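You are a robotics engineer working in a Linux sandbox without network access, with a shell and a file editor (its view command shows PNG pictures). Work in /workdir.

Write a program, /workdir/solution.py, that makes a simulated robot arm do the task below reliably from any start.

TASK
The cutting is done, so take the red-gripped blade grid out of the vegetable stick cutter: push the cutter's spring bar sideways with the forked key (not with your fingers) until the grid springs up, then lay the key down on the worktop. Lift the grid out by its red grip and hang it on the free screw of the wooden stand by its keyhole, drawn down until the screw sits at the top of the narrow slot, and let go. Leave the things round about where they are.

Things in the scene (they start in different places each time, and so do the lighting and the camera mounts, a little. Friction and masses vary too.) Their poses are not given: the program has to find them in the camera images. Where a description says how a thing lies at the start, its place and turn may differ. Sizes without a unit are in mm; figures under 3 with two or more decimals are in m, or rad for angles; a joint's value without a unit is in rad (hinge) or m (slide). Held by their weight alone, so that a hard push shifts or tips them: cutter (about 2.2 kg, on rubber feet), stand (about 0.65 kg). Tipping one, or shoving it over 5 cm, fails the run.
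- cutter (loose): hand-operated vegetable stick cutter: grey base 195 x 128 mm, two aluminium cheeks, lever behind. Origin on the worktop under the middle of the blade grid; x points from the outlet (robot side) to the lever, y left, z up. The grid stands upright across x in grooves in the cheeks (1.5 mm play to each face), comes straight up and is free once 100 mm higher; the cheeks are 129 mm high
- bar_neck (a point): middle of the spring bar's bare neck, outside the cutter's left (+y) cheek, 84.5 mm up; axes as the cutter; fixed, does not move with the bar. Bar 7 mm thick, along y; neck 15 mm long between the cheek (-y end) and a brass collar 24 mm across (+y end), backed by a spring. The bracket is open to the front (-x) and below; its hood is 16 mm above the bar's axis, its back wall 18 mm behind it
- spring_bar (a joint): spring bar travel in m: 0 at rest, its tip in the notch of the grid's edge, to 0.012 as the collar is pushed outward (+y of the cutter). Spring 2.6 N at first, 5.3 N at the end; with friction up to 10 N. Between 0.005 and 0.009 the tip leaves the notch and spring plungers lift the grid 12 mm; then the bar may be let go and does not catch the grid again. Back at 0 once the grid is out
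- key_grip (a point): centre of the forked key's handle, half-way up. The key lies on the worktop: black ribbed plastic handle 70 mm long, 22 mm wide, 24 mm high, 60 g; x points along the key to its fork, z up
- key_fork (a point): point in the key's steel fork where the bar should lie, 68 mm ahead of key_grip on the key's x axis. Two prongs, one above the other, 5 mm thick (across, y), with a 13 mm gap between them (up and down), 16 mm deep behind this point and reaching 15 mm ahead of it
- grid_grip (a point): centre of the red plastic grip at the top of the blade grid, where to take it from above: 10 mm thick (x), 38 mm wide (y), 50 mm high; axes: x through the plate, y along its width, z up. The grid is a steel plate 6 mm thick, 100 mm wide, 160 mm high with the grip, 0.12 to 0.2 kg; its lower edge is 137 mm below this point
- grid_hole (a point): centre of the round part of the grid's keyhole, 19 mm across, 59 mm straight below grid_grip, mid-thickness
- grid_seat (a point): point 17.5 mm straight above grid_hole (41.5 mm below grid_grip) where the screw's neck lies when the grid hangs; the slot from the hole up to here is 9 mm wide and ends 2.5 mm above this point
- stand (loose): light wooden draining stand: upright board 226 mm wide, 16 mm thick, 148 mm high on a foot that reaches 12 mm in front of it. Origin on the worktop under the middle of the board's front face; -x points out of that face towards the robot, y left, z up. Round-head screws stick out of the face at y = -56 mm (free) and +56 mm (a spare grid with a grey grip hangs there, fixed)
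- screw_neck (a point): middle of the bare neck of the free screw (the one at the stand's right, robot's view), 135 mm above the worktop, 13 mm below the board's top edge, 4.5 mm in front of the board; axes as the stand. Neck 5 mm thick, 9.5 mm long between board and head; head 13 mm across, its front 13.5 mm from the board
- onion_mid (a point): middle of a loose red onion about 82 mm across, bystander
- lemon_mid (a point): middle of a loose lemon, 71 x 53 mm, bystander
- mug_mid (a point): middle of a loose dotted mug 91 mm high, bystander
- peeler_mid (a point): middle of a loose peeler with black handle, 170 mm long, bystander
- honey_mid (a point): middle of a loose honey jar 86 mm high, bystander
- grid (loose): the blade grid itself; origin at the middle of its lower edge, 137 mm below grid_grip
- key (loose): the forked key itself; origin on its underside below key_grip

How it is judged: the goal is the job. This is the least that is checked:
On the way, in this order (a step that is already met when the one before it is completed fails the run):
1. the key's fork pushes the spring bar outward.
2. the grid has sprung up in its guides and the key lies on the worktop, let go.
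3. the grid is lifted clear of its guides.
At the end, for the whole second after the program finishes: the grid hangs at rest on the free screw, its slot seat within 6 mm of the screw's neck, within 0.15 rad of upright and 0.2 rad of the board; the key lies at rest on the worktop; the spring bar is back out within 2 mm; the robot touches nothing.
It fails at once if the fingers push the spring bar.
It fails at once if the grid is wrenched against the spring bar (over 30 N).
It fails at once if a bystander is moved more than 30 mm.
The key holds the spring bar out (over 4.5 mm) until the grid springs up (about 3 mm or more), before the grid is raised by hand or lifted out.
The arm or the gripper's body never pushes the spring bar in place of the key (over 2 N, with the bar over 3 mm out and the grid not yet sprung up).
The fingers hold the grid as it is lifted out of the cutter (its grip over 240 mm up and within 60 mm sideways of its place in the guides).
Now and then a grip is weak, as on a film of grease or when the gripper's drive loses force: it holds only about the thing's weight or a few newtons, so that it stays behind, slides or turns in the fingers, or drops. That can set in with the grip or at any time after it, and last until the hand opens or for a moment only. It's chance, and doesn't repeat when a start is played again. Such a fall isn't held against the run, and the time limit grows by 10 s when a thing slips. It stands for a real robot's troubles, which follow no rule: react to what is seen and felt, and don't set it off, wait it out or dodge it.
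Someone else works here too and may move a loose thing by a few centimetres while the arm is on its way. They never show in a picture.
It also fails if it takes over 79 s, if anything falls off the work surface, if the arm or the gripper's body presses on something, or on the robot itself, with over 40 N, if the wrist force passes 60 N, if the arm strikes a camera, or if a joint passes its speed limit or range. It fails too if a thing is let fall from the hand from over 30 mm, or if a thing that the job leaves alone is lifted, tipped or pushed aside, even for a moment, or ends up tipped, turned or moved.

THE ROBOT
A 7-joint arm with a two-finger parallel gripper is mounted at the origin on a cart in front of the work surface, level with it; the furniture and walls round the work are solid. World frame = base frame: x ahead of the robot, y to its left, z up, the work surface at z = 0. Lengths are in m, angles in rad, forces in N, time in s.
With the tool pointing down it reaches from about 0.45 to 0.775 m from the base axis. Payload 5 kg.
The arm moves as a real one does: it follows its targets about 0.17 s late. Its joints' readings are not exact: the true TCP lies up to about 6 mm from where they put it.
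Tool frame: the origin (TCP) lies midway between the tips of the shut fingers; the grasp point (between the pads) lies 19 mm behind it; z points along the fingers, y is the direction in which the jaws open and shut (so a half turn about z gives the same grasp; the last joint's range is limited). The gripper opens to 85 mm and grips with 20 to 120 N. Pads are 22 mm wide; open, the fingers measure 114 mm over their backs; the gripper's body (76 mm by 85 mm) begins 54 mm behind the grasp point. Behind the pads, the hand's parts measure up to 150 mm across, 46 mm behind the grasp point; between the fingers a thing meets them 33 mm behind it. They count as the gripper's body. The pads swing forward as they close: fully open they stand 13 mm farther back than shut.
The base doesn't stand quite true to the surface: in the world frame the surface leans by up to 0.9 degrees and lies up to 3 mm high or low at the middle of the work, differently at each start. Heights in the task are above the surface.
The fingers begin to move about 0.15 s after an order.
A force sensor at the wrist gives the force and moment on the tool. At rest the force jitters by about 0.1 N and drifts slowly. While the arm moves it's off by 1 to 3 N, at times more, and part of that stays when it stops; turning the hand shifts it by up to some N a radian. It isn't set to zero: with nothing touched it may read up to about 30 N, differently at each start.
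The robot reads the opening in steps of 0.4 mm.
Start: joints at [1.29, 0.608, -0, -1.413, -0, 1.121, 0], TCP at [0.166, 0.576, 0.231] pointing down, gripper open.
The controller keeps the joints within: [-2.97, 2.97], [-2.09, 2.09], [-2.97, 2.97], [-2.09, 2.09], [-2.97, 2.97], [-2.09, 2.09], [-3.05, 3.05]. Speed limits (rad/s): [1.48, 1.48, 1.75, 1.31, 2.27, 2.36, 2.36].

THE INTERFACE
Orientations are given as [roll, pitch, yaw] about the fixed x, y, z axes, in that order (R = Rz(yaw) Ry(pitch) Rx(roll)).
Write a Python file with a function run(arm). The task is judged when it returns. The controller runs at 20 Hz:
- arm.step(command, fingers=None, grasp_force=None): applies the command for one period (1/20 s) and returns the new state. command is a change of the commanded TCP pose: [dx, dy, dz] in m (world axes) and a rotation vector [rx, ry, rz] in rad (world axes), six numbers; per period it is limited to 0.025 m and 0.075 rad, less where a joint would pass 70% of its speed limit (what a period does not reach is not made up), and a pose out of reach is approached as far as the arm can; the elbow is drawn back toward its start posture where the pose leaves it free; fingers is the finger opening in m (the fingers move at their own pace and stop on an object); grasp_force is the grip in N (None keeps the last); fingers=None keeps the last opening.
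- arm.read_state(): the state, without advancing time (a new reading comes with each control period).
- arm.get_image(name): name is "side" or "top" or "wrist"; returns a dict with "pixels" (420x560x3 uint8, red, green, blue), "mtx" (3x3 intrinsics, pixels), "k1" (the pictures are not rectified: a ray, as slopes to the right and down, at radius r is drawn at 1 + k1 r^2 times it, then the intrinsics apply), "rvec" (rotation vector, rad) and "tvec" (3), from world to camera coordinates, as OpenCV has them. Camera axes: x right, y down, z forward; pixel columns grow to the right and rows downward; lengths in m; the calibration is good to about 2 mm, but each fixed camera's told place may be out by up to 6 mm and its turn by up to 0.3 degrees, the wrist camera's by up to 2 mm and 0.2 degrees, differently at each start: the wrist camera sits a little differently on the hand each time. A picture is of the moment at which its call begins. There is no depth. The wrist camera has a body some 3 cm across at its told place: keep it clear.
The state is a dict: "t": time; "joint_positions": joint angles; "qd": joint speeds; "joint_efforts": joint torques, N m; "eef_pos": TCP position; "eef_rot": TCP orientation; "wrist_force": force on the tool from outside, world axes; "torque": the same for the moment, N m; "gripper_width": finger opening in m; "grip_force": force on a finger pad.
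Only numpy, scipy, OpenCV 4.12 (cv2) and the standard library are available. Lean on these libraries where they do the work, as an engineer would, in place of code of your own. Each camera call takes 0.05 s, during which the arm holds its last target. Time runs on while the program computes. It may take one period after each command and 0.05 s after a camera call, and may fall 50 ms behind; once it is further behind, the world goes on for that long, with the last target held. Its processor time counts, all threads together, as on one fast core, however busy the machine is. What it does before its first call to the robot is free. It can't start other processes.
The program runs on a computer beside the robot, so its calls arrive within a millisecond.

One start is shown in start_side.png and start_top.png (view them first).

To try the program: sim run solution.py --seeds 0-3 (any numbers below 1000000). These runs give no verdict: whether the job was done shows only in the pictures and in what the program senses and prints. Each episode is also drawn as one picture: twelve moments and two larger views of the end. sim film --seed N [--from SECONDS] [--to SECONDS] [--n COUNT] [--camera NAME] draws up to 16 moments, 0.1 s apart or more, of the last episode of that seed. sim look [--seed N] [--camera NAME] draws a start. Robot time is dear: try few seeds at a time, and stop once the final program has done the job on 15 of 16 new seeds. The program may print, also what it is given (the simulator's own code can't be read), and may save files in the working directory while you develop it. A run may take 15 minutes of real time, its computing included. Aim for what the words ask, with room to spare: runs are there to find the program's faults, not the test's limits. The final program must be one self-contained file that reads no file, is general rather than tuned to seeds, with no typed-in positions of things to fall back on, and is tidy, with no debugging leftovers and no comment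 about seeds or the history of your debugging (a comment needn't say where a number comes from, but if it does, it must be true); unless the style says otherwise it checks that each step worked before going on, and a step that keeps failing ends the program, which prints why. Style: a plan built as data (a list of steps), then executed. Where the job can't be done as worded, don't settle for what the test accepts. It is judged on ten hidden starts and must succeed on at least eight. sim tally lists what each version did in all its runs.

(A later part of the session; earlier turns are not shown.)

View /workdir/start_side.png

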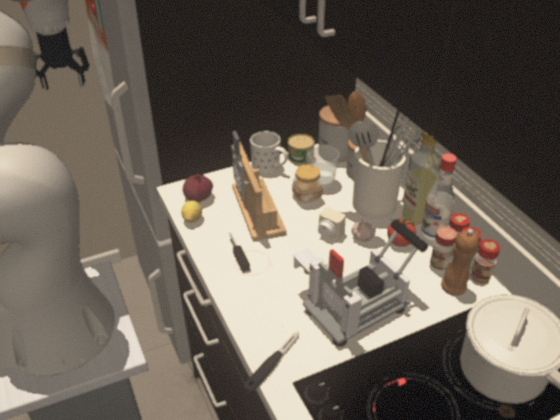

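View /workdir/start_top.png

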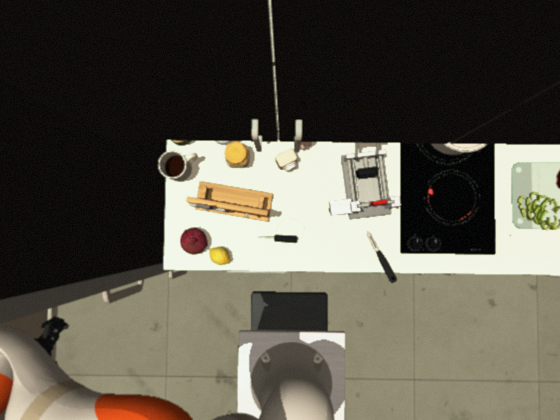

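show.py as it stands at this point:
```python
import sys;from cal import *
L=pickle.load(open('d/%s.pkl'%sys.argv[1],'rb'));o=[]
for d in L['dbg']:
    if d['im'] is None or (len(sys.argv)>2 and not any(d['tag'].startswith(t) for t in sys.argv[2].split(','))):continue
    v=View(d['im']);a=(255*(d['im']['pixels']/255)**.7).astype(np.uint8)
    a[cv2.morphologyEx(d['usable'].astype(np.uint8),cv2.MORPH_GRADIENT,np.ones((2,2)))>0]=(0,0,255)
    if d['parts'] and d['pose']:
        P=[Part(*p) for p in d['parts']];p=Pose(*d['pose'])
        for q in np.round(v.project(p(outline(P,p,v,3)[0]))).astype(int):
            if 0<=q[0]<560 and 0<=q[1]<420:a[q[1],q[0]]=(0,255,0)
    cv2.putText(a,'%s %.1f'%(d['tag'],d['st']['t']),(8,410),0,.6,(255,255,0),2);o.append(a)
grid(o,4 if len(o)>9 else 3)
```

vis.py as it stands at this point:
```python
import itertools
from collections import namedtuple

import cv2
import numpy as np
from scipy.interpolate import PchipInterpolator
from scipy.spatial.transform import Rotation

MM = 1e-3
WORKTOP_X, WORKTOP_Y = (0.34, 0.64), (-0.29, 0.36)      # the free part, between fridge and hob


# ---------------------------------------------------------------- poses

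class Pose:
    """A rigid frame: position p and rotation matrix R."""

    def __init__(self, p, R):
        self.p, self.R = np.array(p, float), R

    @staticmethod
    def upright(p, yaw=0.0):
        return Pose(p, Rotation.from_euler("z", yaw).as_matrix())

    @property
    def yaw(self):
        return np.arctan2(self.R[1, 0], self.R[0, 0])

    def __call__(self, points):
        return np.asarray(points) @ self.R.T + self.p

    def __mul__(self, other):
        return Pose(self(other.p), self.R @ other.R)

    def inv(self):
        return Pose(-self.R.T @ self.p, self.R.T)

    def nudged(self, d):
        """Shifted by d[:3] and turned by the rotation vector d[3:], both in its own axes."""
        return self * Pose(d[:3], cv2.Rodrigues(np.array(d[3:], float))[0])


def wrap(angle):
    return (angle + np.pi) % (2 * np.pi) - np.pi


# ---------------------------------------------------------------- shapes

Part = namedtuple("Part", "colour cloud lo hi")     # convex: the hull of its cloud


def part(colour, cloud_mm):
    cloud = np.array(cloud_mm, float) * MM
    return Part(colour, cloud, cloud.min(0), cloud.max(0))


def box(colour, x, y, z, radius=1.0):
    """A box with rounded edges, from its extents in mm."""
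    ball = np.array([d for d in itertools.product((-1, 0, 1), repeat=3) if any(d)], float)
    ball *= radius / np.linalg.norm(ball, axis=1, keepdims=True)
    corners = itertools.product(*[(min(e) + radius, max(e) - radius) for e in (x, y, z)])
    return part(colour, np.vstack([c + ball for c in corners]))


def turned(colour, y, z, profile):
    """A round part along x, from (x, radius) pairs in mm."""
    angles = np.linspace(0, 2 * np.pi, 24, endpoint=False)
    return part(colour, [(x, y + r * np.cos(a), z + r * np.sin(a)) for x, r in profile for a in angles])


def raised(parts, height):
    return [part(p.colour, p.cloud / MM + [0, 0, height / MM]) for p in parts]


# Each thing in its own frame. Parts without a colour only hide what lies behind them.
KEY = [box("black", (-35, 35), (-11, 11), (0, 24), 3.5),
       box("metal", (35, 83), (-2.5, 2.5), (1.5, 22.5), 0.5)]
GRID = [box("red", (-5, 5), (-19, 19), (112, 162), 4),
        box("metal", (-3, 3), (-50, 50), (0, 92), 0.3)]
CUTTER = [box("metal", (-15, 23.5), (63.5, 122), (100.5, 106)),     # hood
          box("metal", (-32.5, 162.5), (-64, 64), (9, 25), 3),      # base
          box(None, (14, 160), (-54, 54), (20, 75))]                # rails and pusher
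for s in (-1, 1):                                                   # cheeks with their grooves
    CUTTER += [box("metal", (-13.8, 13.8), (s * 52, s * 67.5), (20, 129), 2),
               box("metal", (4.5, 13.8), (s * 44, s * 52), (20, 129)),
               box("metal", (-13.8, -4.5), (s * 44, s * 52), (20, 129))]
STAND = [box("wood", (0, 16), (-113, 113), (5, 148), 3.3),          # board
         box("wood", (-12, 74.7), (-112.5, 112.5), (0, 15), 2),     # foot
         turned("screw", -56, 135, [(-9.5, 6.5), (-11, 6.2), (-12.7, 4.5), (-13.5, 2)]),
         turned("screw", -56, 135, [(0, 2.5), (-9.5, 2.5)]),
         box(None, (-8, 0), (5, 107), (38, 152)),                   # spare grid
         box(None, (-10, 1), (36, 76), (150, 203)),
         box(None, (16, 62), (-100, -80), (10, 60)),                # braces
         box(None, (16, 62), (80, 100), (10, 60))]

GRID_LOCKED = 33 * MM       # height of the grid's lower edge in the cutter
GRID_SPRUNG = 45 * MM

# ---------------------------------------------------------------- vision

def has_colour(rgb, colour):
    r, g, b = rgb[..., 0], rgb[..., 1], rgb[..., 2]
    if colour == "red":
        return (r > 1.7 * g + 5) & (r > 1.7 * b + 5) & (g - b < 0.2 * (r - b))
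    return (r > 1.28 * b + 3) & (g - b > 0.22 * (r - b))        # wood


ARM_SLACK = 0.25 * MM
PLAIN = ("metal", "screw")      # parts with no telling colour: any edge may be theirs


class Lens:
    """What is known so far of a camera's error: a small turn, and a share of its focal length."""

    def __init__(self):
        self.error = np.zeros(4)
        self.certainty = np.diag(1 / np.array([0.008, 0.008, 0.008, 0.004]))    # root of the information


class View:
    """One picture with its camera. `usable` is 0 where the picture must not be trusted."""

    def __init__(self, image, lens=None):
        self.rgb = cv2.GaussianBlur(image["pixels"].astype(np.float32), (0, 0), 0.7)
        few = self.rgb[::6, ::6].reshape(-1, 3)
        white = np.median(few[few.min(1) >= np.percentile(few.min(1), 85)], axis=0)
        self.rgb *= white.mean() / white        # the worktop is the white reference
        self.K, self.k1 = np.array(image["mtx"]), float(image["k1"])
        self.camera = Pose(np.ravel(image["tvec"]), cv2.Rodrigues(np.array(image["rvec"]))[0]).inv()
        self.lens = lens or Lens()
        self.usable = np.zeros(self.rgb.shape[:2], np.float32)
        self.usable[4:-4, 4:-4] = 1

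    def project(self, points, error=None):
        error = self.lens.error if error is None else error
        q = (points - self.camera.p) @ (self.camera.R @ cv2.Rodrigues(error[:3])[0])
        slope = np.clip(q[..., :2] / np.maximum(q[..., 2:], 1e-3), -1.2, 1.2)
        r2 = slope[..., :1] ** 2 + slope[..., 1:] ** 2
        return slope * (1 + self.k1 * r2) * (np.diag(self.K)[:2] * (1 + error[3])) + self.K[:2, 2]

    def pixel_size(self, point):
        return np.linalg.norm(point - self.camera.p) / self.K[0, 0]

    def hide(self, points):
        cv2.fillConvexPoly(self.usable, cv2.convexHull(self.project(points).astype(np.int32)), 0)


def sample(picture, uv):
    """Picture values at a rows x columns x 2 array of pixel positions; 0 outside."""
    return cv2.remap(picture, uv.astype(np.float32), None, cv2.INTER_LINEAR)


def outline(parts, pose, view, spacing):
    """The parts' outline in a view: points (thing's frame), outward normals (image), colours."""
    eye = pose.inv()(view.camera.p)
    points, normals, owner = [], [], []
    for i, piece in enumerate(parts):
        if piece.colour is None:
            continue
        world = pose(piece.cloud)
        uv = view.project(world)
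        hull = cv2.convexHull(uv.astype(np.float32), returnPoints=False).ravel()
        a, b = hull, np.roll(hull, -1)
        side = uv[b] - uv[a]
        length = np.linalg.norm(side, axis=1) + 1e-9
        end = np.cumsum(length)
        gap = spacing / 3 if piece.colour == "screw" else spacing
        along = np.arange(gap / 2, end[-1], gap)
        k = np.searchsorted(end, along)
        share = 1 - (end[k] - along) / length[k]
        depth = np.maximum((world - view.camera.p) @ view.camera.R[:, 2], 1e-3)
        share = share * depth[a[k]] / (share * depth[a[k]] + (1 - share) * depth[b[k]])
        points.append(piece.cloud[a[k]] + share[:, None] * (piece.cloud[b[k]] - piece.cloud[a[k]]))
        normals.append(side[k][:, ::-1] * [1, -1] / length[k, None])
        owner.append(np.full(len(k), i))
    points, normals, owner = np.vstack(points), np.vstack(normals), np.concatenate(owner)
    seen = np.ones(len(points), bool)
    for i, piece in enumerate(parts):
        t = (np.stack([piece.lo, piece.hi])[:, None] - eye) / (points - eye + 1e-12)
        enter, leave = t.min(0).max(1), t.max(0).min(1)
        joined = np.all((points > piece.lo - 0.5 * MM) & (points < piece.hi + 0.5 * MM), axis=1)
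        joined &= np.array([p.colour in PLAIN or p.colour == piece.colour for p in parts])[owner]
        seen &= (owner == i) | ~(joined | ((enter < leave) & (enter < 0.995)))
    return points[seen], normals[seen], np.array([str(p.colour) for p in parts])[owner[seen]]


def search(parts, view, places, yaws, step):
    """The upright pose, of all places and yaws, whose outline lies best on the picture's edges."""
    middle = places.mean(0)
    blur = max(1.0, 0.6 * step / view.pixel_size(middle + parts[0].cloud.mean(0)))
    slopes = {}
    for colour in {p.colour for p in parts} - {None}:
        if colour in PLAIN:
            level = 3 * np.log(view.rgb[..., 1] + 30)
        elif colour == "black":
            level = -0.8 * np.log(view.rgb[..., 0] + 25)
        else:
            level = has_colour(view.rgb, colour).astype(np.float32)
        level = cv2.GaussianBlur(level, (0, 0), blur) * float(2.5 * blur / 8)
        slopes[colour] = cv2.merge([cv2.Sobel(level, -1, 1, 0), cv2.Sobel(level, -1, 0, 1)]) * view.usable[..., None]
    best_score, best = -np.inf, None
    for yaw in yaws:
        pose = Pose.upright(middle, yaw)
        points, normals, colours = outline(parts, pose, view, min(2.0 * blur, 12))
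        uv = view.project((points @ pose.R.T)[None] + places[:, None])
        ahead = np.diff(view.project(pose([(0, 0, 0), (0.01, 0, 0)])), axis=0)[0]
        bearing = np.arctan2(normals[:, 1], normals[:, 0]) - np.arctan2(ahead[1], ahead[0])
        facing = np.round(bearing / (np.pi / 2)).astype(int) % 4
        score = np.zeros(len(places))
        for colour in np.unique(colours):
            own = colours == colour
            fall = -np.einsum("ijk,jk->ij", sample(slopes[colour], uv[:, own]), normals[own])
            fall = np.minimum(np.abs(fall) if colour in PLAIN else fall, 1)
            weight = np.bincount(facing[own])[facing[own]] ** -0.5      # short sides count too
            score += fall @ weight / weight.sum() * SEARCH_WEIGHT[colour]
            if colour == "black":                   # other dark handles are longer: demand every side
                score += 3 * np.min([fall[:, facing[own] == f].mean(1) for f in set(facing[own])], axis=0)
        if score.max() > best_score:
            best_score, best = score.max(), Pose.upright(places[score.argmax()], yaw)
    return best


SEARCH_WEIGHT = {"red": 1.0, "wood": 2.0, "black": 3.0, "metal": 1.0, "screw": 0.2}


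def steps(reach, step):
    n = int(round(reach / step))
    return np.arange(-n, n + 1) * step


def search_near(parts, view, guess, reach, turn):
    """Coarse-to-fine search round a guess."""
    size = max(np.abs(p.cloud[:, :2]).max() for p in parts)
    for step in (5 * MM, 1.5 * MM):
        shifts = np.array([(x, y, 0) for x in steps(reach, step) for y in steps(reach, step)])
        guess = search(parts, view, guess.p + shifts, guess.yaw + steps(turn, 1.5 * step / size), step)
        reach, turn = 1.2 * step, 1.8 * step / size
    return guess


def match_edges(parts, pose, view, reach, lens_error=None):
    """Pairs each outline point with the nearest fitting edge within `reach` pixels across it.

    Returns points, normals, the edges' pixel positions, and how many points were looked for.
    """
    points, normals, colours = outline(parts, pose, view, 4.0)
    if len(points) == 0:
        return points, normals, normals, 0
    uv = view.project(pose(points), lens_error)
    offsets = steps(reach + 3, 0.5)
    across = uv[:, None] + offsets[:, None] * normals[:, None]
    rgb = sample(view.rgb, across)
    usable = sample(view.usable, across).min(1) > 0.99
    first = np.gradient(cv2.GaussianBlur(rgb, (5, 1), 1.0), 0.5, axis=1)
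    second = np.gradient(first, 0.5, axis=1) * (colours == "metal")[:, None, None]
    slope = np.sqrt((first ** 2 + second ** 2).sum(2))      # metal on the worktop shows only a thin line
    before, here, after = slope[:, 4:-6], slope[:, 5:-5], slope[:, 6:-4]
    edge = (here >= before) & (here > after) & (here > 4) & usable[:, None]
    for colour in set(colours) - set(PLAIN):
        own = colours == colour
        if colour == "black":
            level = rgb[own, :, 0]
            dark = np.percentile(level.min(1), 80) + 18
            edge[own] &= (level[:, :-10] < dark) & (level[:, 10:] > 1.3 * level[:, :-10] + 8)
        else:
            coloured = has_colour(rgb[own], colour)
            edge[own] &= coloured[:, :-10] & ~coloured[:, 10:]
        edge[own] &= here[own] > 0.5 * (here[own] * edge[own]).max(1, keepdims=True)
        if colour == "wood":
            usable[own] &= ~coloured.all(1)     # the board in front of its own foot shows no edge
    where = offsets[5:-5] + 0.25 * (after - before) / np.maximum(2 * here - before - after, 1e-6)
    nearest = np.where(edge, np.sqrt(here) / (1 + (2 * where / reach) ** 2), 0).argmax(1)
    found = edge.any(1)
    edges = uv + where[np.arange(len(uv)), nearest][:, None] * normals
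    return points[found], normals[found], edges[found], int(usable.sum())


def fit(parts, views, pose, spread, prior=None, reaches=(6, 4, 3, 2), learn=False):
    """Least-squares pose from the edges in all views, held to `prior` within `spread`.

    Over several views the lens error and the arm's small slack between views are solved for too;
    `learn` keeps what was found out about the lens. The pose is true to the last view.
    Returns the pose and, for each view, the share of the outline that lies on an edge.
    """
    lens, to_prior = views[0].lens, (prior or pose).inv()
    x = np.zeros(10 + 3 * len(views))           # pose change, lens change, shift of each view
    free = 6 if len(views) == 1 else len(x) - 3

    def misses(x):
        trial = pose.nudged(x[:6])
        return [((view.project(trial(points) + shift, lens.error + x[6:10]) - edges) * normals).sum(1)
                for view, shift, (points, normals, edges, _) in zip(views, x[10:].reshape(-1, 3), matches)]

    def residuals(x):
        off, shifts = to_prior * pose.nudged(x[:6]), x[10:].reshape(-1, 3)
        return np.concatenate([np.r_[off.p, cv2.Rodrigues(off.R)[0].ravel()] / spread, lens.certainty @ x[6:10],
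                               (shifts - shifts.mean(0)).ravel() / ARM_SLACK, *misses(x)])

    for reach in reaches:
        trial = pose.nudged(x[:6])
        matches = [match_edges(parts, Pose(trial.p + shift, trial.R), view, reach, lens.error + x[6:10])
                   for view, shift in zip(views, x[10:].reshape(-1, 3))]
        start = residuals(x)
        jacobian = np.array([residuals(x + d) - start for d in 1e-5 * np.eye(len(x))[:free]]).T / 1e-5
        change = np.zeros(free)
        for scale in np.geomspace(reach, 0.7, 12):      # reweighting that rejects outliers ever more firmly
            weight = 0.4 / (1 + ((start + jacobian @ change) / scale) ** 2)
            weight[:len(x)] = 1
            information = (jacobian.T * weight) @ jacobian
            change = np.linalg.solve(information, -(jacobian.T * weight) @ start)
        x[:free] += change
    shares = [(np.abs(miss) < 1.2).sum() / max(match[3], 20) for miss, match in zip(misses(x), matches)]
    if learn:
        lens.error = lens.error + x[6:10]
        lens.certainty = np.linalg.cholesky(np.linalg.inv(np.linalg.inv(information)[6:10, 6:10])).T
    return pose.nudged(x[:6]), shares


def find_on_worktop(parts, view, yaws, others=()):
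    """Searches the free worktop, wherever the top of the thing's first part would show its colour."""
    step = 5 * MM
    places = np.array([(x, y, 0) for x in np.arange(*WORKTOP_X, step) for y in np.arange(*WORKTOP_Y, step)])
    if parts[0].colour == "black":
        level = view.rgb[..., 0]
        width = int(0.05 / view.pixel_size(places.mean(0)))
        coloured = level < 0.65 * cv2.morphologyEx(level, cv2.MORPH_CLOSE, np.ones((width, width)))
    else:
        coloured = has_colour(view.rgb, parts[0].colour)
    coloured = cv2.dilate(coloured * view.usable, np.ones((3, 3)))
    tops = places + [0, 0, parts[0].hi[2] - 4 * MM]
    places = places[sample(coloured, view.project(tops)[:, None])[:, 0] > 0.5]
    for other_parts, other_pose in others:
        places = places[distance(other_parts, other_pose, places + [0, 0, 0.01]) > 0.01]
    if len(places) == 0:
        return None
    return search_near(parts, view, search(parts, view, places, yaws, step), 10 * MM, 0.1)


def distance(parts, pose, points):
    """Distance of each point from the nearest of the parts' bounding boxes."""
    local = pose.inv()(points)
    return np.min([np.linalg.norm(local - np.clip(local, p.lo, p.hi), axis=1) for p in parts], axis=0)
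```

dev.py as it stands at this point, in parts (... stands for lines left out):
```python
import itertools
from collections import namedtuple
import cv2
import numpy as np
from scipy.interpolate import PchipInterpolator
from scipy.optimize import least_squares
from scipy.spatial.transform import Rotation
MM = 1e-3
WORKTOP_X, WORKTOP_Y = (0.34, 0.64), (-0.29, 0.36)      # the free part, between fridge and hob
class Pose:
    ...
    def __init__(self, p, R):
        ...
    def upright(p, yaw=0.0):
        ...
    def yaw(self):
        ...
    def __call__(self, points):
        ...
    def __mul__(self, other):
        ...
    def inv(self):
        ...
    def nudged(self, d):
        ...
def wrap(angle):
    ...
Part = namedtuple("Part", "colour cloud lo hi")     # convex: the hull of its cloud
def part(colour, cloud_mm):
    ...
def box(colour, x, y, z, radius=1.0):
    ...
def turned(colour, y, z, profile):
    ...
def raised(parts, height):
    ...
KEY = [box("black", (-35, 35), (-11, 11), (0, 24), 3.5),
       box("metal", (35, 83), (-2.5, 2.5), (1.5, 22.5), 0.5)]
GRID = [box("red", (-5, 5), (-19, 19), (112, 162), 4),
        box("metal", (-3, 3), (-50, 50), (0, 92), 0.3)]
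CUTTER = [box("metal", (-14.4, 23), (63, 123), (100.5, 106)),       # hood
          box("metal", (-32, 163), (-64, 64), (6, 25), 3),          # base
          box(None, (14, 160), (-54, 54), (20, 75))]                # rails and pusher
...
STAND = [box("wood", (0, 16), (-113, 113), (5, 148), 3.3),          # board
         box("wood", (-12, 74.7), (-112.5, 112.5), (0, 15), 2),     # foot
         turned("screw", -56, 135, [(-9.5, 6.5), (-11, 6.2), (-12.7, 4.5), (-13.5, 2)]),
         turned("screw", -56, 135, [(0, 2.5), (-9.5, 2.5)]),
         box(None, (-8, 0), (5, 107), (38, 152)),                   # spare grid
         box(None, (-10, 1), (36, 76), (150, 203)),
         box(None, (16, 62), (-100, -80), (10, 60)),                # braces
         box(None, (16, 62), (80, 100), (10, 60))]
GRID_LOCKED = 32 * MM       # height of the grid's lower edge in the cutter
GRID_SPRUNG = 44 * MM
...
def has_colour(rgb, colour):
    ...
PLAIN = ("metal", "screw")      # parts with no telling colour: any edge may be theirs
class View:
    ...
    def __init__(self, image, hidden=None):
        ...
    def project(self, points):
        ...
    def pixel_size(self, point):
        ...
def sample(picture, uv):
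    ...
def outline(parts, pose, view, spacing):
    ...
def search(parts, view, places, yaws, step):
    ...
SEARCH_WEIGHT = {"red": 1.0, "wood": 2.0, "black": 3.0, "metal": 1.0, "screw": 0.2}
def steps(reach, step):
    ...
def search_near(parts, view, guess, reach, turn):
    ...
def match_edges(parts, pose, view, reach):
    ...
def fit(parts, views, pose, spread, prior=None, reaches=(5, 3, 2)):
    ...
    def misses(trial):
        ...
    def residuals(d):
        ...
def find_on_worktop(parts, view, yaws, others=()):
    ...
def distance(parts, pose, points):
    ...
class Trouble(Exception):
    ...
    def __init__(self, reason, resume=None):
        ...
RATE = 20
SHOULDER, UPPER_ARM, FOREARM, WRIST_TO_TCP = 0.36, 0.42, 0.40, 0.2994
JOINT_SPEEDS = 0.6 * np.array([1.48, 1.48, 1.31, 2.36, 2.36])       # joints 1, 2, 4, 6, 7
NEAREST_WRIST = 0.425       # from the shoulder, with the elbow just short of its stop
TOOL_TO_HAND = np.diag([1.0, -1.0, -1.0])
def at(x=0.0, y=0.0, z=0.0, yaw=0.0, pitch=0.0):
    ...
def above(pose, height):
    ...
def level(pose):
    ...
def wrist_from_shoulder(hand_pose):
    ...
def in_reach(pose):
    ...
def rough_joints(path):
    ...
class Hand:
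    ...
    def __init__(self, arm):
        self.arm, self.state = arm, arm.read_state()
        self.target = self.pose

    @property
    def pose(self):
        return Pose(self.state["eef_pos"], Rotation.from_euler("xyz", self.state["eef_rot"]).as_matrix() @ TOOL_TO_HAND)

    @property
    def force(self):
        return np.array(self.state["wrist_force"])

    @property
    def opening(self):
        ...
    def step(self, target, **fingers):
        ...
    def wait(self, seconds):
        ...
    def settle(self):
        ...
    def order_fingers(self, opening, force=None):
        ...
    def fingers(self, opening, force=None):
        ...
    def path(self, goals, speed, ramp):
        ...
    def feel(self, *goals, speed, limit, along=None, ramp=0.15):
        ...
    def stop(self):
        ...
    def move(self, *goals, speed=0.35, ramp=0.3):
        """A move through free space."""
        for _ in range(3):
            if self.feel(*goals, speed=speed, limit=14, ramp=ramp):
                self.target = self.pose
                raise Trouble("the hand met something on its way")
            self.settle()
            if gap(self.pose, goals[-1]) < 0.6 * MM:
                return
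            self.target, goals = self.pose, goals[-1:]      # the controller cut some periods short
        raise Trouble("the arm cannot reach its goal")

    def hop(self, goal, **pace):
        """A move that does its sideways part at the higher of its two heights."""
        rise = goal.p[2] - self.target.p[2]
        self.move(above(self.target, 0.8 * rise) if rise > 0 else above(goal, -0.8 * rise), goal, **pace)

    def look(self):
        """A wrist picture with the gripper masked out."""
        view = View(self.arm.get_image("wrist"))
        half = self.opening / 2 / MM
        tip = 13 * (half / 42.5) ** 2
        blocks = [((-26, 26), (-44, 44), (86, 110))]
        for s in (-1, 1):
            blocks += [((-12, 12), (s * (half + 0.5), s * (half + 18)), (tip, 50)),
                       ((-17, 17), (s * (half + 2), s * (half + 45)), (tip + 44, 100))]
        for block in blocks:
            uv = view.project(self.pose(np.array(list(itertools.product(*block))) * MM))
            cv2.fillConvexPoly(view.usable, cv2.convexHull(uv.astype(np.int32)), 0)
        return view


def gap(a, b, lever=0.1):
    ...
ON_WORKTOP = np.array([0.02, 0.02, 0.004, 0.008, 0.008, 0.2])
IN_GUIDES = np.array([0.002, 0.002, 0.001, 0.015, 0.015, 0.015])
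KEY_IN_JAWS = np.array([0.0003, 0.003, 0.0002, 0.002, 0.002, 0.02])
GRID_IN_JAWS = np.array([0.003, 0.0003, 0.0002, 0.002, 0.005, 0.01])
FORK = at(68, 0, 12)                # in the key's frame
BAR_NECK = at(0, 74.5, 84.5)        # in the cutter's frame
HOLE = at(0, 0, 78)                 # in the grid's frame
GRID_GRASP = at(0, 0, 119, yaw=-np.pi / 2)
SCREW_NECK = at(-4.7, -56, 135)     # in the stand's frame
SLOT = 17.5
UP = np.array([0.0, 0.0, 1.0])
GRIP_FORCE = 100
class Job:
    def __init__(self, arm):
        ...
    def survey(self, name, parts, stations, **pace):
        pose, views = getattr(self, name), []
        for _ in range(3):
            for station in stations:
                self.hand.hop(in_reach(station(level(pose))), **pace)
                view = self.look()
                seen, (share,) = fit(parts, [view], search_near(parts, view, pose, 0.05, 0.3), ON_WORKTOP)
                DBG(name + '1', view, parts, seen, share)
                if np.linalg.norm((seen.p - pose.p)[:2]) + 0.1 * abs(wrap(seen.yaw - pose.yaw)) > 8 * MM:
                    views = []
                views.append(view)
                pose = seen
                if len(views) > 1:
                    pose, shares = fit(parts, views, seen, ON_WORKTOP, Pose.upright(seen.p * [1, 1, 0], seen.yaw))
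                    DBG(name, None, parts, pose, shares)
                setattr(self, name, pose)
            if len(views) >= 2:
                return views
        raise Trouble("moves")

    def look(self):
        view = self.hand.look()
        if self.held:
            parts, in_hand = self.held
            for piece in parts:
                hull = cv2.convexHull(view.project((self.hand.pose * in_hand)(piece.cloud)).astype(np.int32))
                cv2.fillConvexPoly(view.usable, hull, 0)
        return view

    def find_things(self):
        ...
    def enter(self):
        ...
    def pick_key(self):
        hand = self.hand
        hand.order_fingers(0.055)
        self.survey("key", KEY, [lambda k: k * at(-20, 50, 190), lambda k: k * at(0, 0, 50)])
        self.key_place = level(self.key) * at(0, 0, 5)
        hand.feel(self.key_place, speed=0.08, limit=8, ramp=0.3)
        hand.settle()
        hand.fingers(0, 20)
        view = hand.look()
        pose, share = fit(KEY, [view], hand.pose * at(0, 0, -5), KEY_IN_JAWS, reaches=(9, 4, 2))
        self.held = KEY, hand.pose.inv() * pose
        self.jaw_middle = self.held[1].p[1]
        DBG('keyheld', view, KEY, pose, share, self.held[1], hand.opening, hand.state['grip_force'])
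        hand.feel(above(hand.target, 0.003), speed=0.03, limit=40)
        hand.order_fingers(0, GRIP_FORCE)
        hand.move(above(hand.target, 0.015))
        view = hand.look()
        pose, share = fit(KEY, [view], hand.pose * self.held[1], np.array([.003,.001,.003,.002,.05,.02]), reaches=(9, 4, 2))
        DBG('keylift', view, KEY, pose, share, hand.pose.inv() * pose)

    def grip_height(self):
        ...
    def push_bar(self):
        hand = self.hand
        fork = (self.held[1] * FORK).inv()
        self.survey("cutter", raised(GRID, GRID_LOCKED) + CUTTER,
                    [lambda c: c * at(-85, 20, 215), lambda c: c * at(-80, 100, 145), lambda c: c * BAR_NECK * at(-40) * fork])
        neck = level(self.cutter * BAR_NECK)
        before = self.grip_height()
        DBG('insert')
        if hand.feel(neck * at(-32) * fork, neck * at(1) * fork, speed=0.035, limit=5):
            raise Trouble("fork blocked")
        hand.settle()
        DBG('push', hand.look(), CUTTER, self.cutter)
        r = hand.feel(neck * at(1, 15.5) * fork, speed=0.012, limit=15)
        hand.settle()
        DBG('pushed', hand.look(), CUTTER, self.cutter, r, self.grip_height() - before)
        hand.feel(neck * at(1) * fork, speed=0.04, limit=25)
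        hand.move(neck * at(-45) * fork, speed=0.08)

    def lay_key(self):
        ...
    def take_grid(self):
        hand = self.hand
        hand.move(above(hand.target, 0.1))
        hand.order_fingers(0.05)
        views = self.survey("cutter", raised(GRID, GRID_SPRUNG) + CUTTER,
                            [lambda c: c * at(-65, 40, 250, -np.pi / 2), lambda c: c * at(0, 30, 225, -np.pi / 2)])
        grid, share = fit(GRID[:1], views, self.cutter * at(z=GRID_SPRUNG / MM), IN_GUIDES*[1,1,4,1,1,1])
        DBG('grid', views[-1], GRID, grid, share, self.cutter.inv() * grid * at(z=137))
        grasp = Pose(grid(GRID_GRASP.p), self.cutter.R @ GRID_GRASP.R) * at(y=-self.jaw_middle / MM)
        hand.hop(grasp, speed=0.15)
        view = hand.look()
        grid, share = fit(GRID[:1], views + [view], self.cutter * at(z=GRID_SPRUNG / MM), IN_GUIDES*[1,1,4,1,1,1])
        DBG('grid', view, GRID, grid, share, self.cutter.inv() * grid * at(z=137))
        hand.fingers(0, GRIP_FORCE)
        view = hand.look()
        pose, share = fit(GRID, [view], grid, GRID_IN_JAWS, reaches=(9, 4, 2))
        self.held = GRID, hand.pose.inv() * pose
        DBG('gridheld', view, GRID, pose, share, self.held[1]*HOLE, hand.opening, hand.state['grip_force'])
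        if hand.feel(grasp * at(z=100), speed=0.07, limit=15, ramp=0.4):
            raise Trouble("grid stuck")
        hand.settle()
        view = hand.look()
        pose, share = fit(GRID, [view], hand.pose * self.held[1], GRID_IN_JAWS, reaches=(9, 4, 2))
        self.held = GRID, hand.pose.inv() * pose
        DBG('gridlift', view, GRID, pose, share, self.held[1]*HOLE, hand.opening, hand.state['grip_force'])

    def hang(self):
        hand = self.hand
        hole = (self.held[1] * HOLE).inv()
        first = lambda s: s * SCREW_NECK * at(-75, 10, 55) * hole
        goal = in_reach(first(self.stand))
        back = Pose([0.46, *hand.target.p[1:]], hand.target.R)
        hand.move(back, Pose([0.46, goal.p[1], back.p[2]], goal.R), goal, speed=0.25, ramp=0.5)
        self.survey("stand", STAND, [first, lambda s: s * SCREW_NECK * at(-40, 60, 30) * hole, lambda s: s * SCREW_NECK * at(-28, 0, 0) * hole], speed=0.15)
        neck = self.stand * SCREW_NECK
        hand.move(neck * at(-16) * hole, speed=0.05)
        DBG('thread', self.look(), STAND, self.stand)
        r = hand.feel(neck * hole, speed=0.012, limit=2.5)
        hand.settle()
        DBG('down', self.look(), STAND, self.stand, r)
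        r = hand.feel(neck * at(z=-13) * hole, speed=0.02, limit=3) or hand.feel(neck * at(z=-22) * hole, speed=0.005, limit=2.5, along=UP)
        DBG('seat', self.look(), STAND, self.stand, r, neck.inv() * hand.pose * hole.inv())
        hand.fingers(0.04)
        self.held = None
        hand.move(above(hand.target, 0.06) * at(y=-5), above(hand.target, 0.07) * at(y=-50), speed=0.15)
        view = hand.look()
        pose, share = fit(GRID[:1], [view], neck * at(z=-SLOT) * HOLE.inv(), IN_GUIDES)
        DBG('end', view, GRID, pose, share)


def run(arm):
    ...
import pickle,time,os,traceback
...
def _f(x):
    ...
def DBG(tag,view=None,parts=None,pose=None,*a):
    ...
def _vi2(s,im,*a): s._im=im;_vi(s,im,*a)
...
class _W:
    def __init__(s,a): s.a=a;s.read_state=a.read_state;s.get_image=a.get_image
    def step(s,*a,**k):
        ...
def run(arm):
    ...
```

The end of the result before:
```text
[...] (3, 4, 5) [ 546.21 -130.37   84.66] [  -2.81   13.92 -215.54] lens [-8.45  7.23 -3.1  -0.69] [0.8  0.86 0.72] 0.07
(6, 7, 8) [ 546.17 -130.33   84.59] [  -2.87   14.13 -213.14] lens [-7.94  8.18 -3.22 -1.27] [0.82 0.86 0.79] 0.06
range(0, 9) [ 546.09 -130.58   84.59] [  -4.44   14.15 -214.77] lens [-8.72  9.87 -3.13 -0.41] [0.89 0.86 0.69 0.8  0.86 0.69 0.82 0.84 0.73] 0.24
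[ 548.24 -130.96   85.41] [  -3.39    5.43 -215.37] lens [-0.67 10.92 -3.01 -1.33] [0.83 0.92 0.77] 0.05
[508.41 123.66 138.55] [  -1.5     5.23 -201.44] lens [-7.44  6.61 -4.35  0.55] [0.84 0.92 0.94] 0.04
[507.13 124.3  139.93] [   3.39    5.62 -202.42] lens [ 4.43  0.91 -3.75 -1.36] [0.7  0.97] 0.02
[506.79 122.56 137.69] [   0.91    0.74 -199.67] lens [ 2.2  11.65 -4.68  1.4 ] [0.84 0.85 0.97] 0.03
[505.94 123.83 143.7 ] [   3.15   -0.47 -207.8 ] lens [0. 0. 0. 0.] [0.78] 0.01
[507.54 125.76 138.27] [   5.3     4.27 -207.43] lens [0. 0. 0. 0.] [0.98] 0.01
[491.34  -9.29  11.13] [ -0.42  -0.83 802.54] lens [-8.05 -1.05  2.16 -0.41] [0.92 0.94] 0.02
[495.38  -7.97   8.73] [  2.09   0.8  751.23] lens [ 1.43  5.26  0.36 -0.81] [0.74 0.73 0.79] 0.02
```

```bash
cd /workdir; python3 - <<'E'
s=open('vis.py').read()
s=s.replace("        self.certainty = np.diag(1 / np.array([0.008, 0.008, 0.008, 0.004]))    # root of the information\n","")
s=s.replace("lens.certainty @ x[6:10]","x[6:10] / LENS_SPREAD").replace("        lens.certainty = np.linalg.cholesky(np.linalg.inv(np.linalg.inv(information)[6:10, 6:10])).T\n","")
s=s.replace("ARM_SLACK = ","LENS_SPREAD = np.array([0.007, 0.007, 0.005, 0.002])\nARM_SLACK = ")
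open('vis.py','w').write(s)
s=open('ctl.txt').read()
s=s.replace("        self.target = self.pose\n\n    @property\n    def pose","        self.target = self.pose\n        self.lens = Lens()\n        self.mount = self.pose.inv() * View(arm.get_image(\"wrist\")).camera\n\n    @property\n    def eye(self):\n        \"\"\"The wrist camera in the hand's frame, as well as it is known by now.\"\"\"\n        return self.mount.nudged(np.r_[0, 0, 0, self.lens.error[:3]])\n\n    @property\n    def pose")
s=s.replace('View(self.arm.get_image("wrist"))','View(self.arm.get_image("wrist"), self.lens)')
a=s.index("            uv = view.project(self.pose(np");b=s.index("        return view")
s=s[:a]+"            view.hide(self.pose(np.array(list(itertools.product(*block))) * MM))\n"+s[b:]
open('ctl.txt','w').write(s)
s=open('job.txt').read()
a=s.index("                seen, (share,)");b=s.index("                DBG(name + '1'")
s=s[:a]+'''                seen, (share,) = fit(parts, [view], pose, ON_WORKTOP)
                if not views or share < 0.55:
                    other, (other_share,) = fit(parts, [view], search_near(parts, view, pose, 0.05, 0.3), ON_WORKTOP)
                    if other_share > share:
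                        seen, share = other, other_share
'''+s[b:]
s=s.replace("seen.yaw))\n                    DBG(name, None, parts, pose, shares)","seen.yaw), learn=True)\n                    DBG(name, None, parts, pose, shares, self.hand.lens.error*1000)")
s=s.replace("            parts, in_hand = self.held\n","            parts, in_hand = self.held[0], self.in_hand\n")
s=s.replace("self.held[1]","self.in_hand").replace("hand.pose.inv() * pose\n","(hand.pose * hand.eye).inv() * pose\n")
s=s.replace("    def look(self):","    @property\n    def in_hand(self):\n        return self.hand.eye * self.held[1]\n\n    def look(self):")
s=s.replace("self.jaw_middle = self.in_hand.p[1]","self.jaw_middle = self.held[1]([0, 0, 0.02])").replace("-self.jaw_middle / MM","-hand.eye(self.jaw_middle)[1] / MM")
s=s.replace("at(-40) * fork])\n","at(-40) * fork])\n        fork = (self.in_hand * FORK).inv()\n").replace("        neck = self.stand * SCREW_NECK\n","        neck = self.stand * SCREW_NECK\n        hole = (self.in_hand * HOLE).inv()\n")
s=s.replace("level(self.cutter * BAR_NECK)","self.cutter * BAR_NECK")
open('job.txt','w').write(s)
E
cat vis.py ctl.txt job.txt harness.txt > dev.py; sim run dev.py --seeds 0 | tee out.txt; python3 show.py $(grep LOG out.txt | awk '{print $2}') cutter1,side,push,grid,stand,thread,down,seat,end
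```

View /workdir/pics/a.png

```text
seed 0: ran (47.53 s, 0.98 s of it while the program computed)
  peaks (forces smoothed over 0.04 s; joint_speed as a share of its limit): {'wrist_N': 5.99, 'joint_speed': 0.59}
  printed:
    0.6 top key <[451.5 -53.    0. ] [  0.   0. 806.]>
    0.6 top cutter <[ 538.5 -200.     0. ] [   0.    0. -222.]>
    0.6 top stand <[523.5 183.5   0. ] [   0.    0. -200.]>
    4.3 key1 <[446.9 -55.6  -1.9] [  0.  -0. 799.]> 0.9726
    5.7 key1 <[445.3 -57.3  -1.7] [  3.  -1. 804.]> 0.9113
    5.7 key <[444.7 -58.   -0.3] [  2.  -1. 803.]> [0.93 0.93] [-7.31  0.38  1.18 -0.05]
    7.5 keyheld <[445.2 -58.6  -0.3] [  0.  -0. 812.]> [0.89] <[-0.1 -0.7 -5. ] [ 0. -0.  8.]> 0.02138 23.29
    8.7 keylift <[444.7 -59.   17.1] [  0.   2. 811.]> [0.95] <[-0.7 -0.7 -5.4] [0. 2. 8.]>
    10.8 cutter1 <[ 530.  -200.4    0.2] [   6.   12. -221.]> 0.8889
    12.0 cutter1 <[ 529.1 -202.1   -0.1] [  -1.   12. -221.]> 0.8252
    12.0 cutter <[ 529.8 -203.9    0.5] [  -3.   11. -216.]> [0.89 0.8 ] [-5.3   9.67 -1.16 -0.01]
    13.1 cutter1 <[ 529.9 -204.2    0.7] [  -5.    9. -216.]> 0.7399
    13.2 cutter <[ 529.9 -204.3    0.6] [  -5.   10. -214.]> [0.89 0.81 0.75] [-5.15 11.87 -2.42 -0.01]
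    13.2 side <[ 526.5 -203.4   43.7] [   0.    0. -214.]>
    13.2 insert
    14.9 push <[ 529.9 -204.3    0.6] [  -5.   10. -214.]>
    16.8 side <[ 531.4 -204.4   44.6] [   0.    0. -214.]>
    16.8 pushed <[ 529.9 -204.3    0.6] [  -5.   10. -214.]> False 0.0009475
    20.9 lay
    26.9 cutter1 <[ 529.3 -197.8    1.4] [   1.    8. -219.]> 0.626
    28.0 cutter1 <[ 529.6 -196.5    0.6] [  14.   13. -210.]> 0.7857
    28.0 cutter <[ 530.9 -199.9   -1.3] [  17.    8. -210.]> [0.73 0.79] [ 6.82  6.79 -3.54 -0.06]
    28.0 grid <[ 530.9 -201.3   44.1] [  15.    9. -211.]> [0.91 0.93] <[  0.2  -0.3 182.4] [-2.  1. -1.]>
    29.4 grid <[ 531.1 -201.7   43.7] [  13.    7. -215.]> [0.93 0.93 0.97] <[  0.1  -0.5 182. ] [-3. -1. -5.]>
    30.2 gridheld <[ 530.7 -201.7   43.7] [  14.   10. -214.]> [0.61] <[  0.5  -2.  -41.4] [  -3.    2. 1567.]> 0.009 97.26
    32.4 gridlift <[ 531.3 -203.7  143.5] [  14.    8. -214.]> [0.66] <[  0.7  -1.8 -41.4] [  -2.    1. 1567.]> 0.009 97.66
    36.0 stand1 <[514.8 180.7   1. ] [  -0.   11. -202.]> 0.7908
    37.2 stand1 <[514.8 180.3   2. ] [  -1.   11. -202.]> 0.9468
    37.2 stand <[516.6 179.8   2.2] [  -1.    6. -204.]> [0.75 0.95] [ 6.77  1.6  -3.64 -0.09]
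    38.5 stand1 <[516.7 180.    2.6] [   1.    6. -204.]> 0.8552
    38.5 stand <[517.7 179.5   2.4] [  -0.    3. -204.]> [0.75 0.96 0.85] [ 7.43 -1.37 -4.56 -0.04]
    39.4 thread <[517.7 179.5   2.4] [  -0.    3. -204.]>
    41.2 down <[517.7 179.5   2.4] [  -0.    3. -204.]> False
    44.1 seat <[517.7 179.5   2.4] [  -0.    3. -204.]> True <[  0.  -0. -20.] [0. 0. 0.]>
    46.2 end <[501.5 125.1  41.9] [   7.    3. -203.]> [0.93]
    LOG r_21838828
seed 0 drawn, picture: /workdir/pics/film_5_0.png
1 run
```

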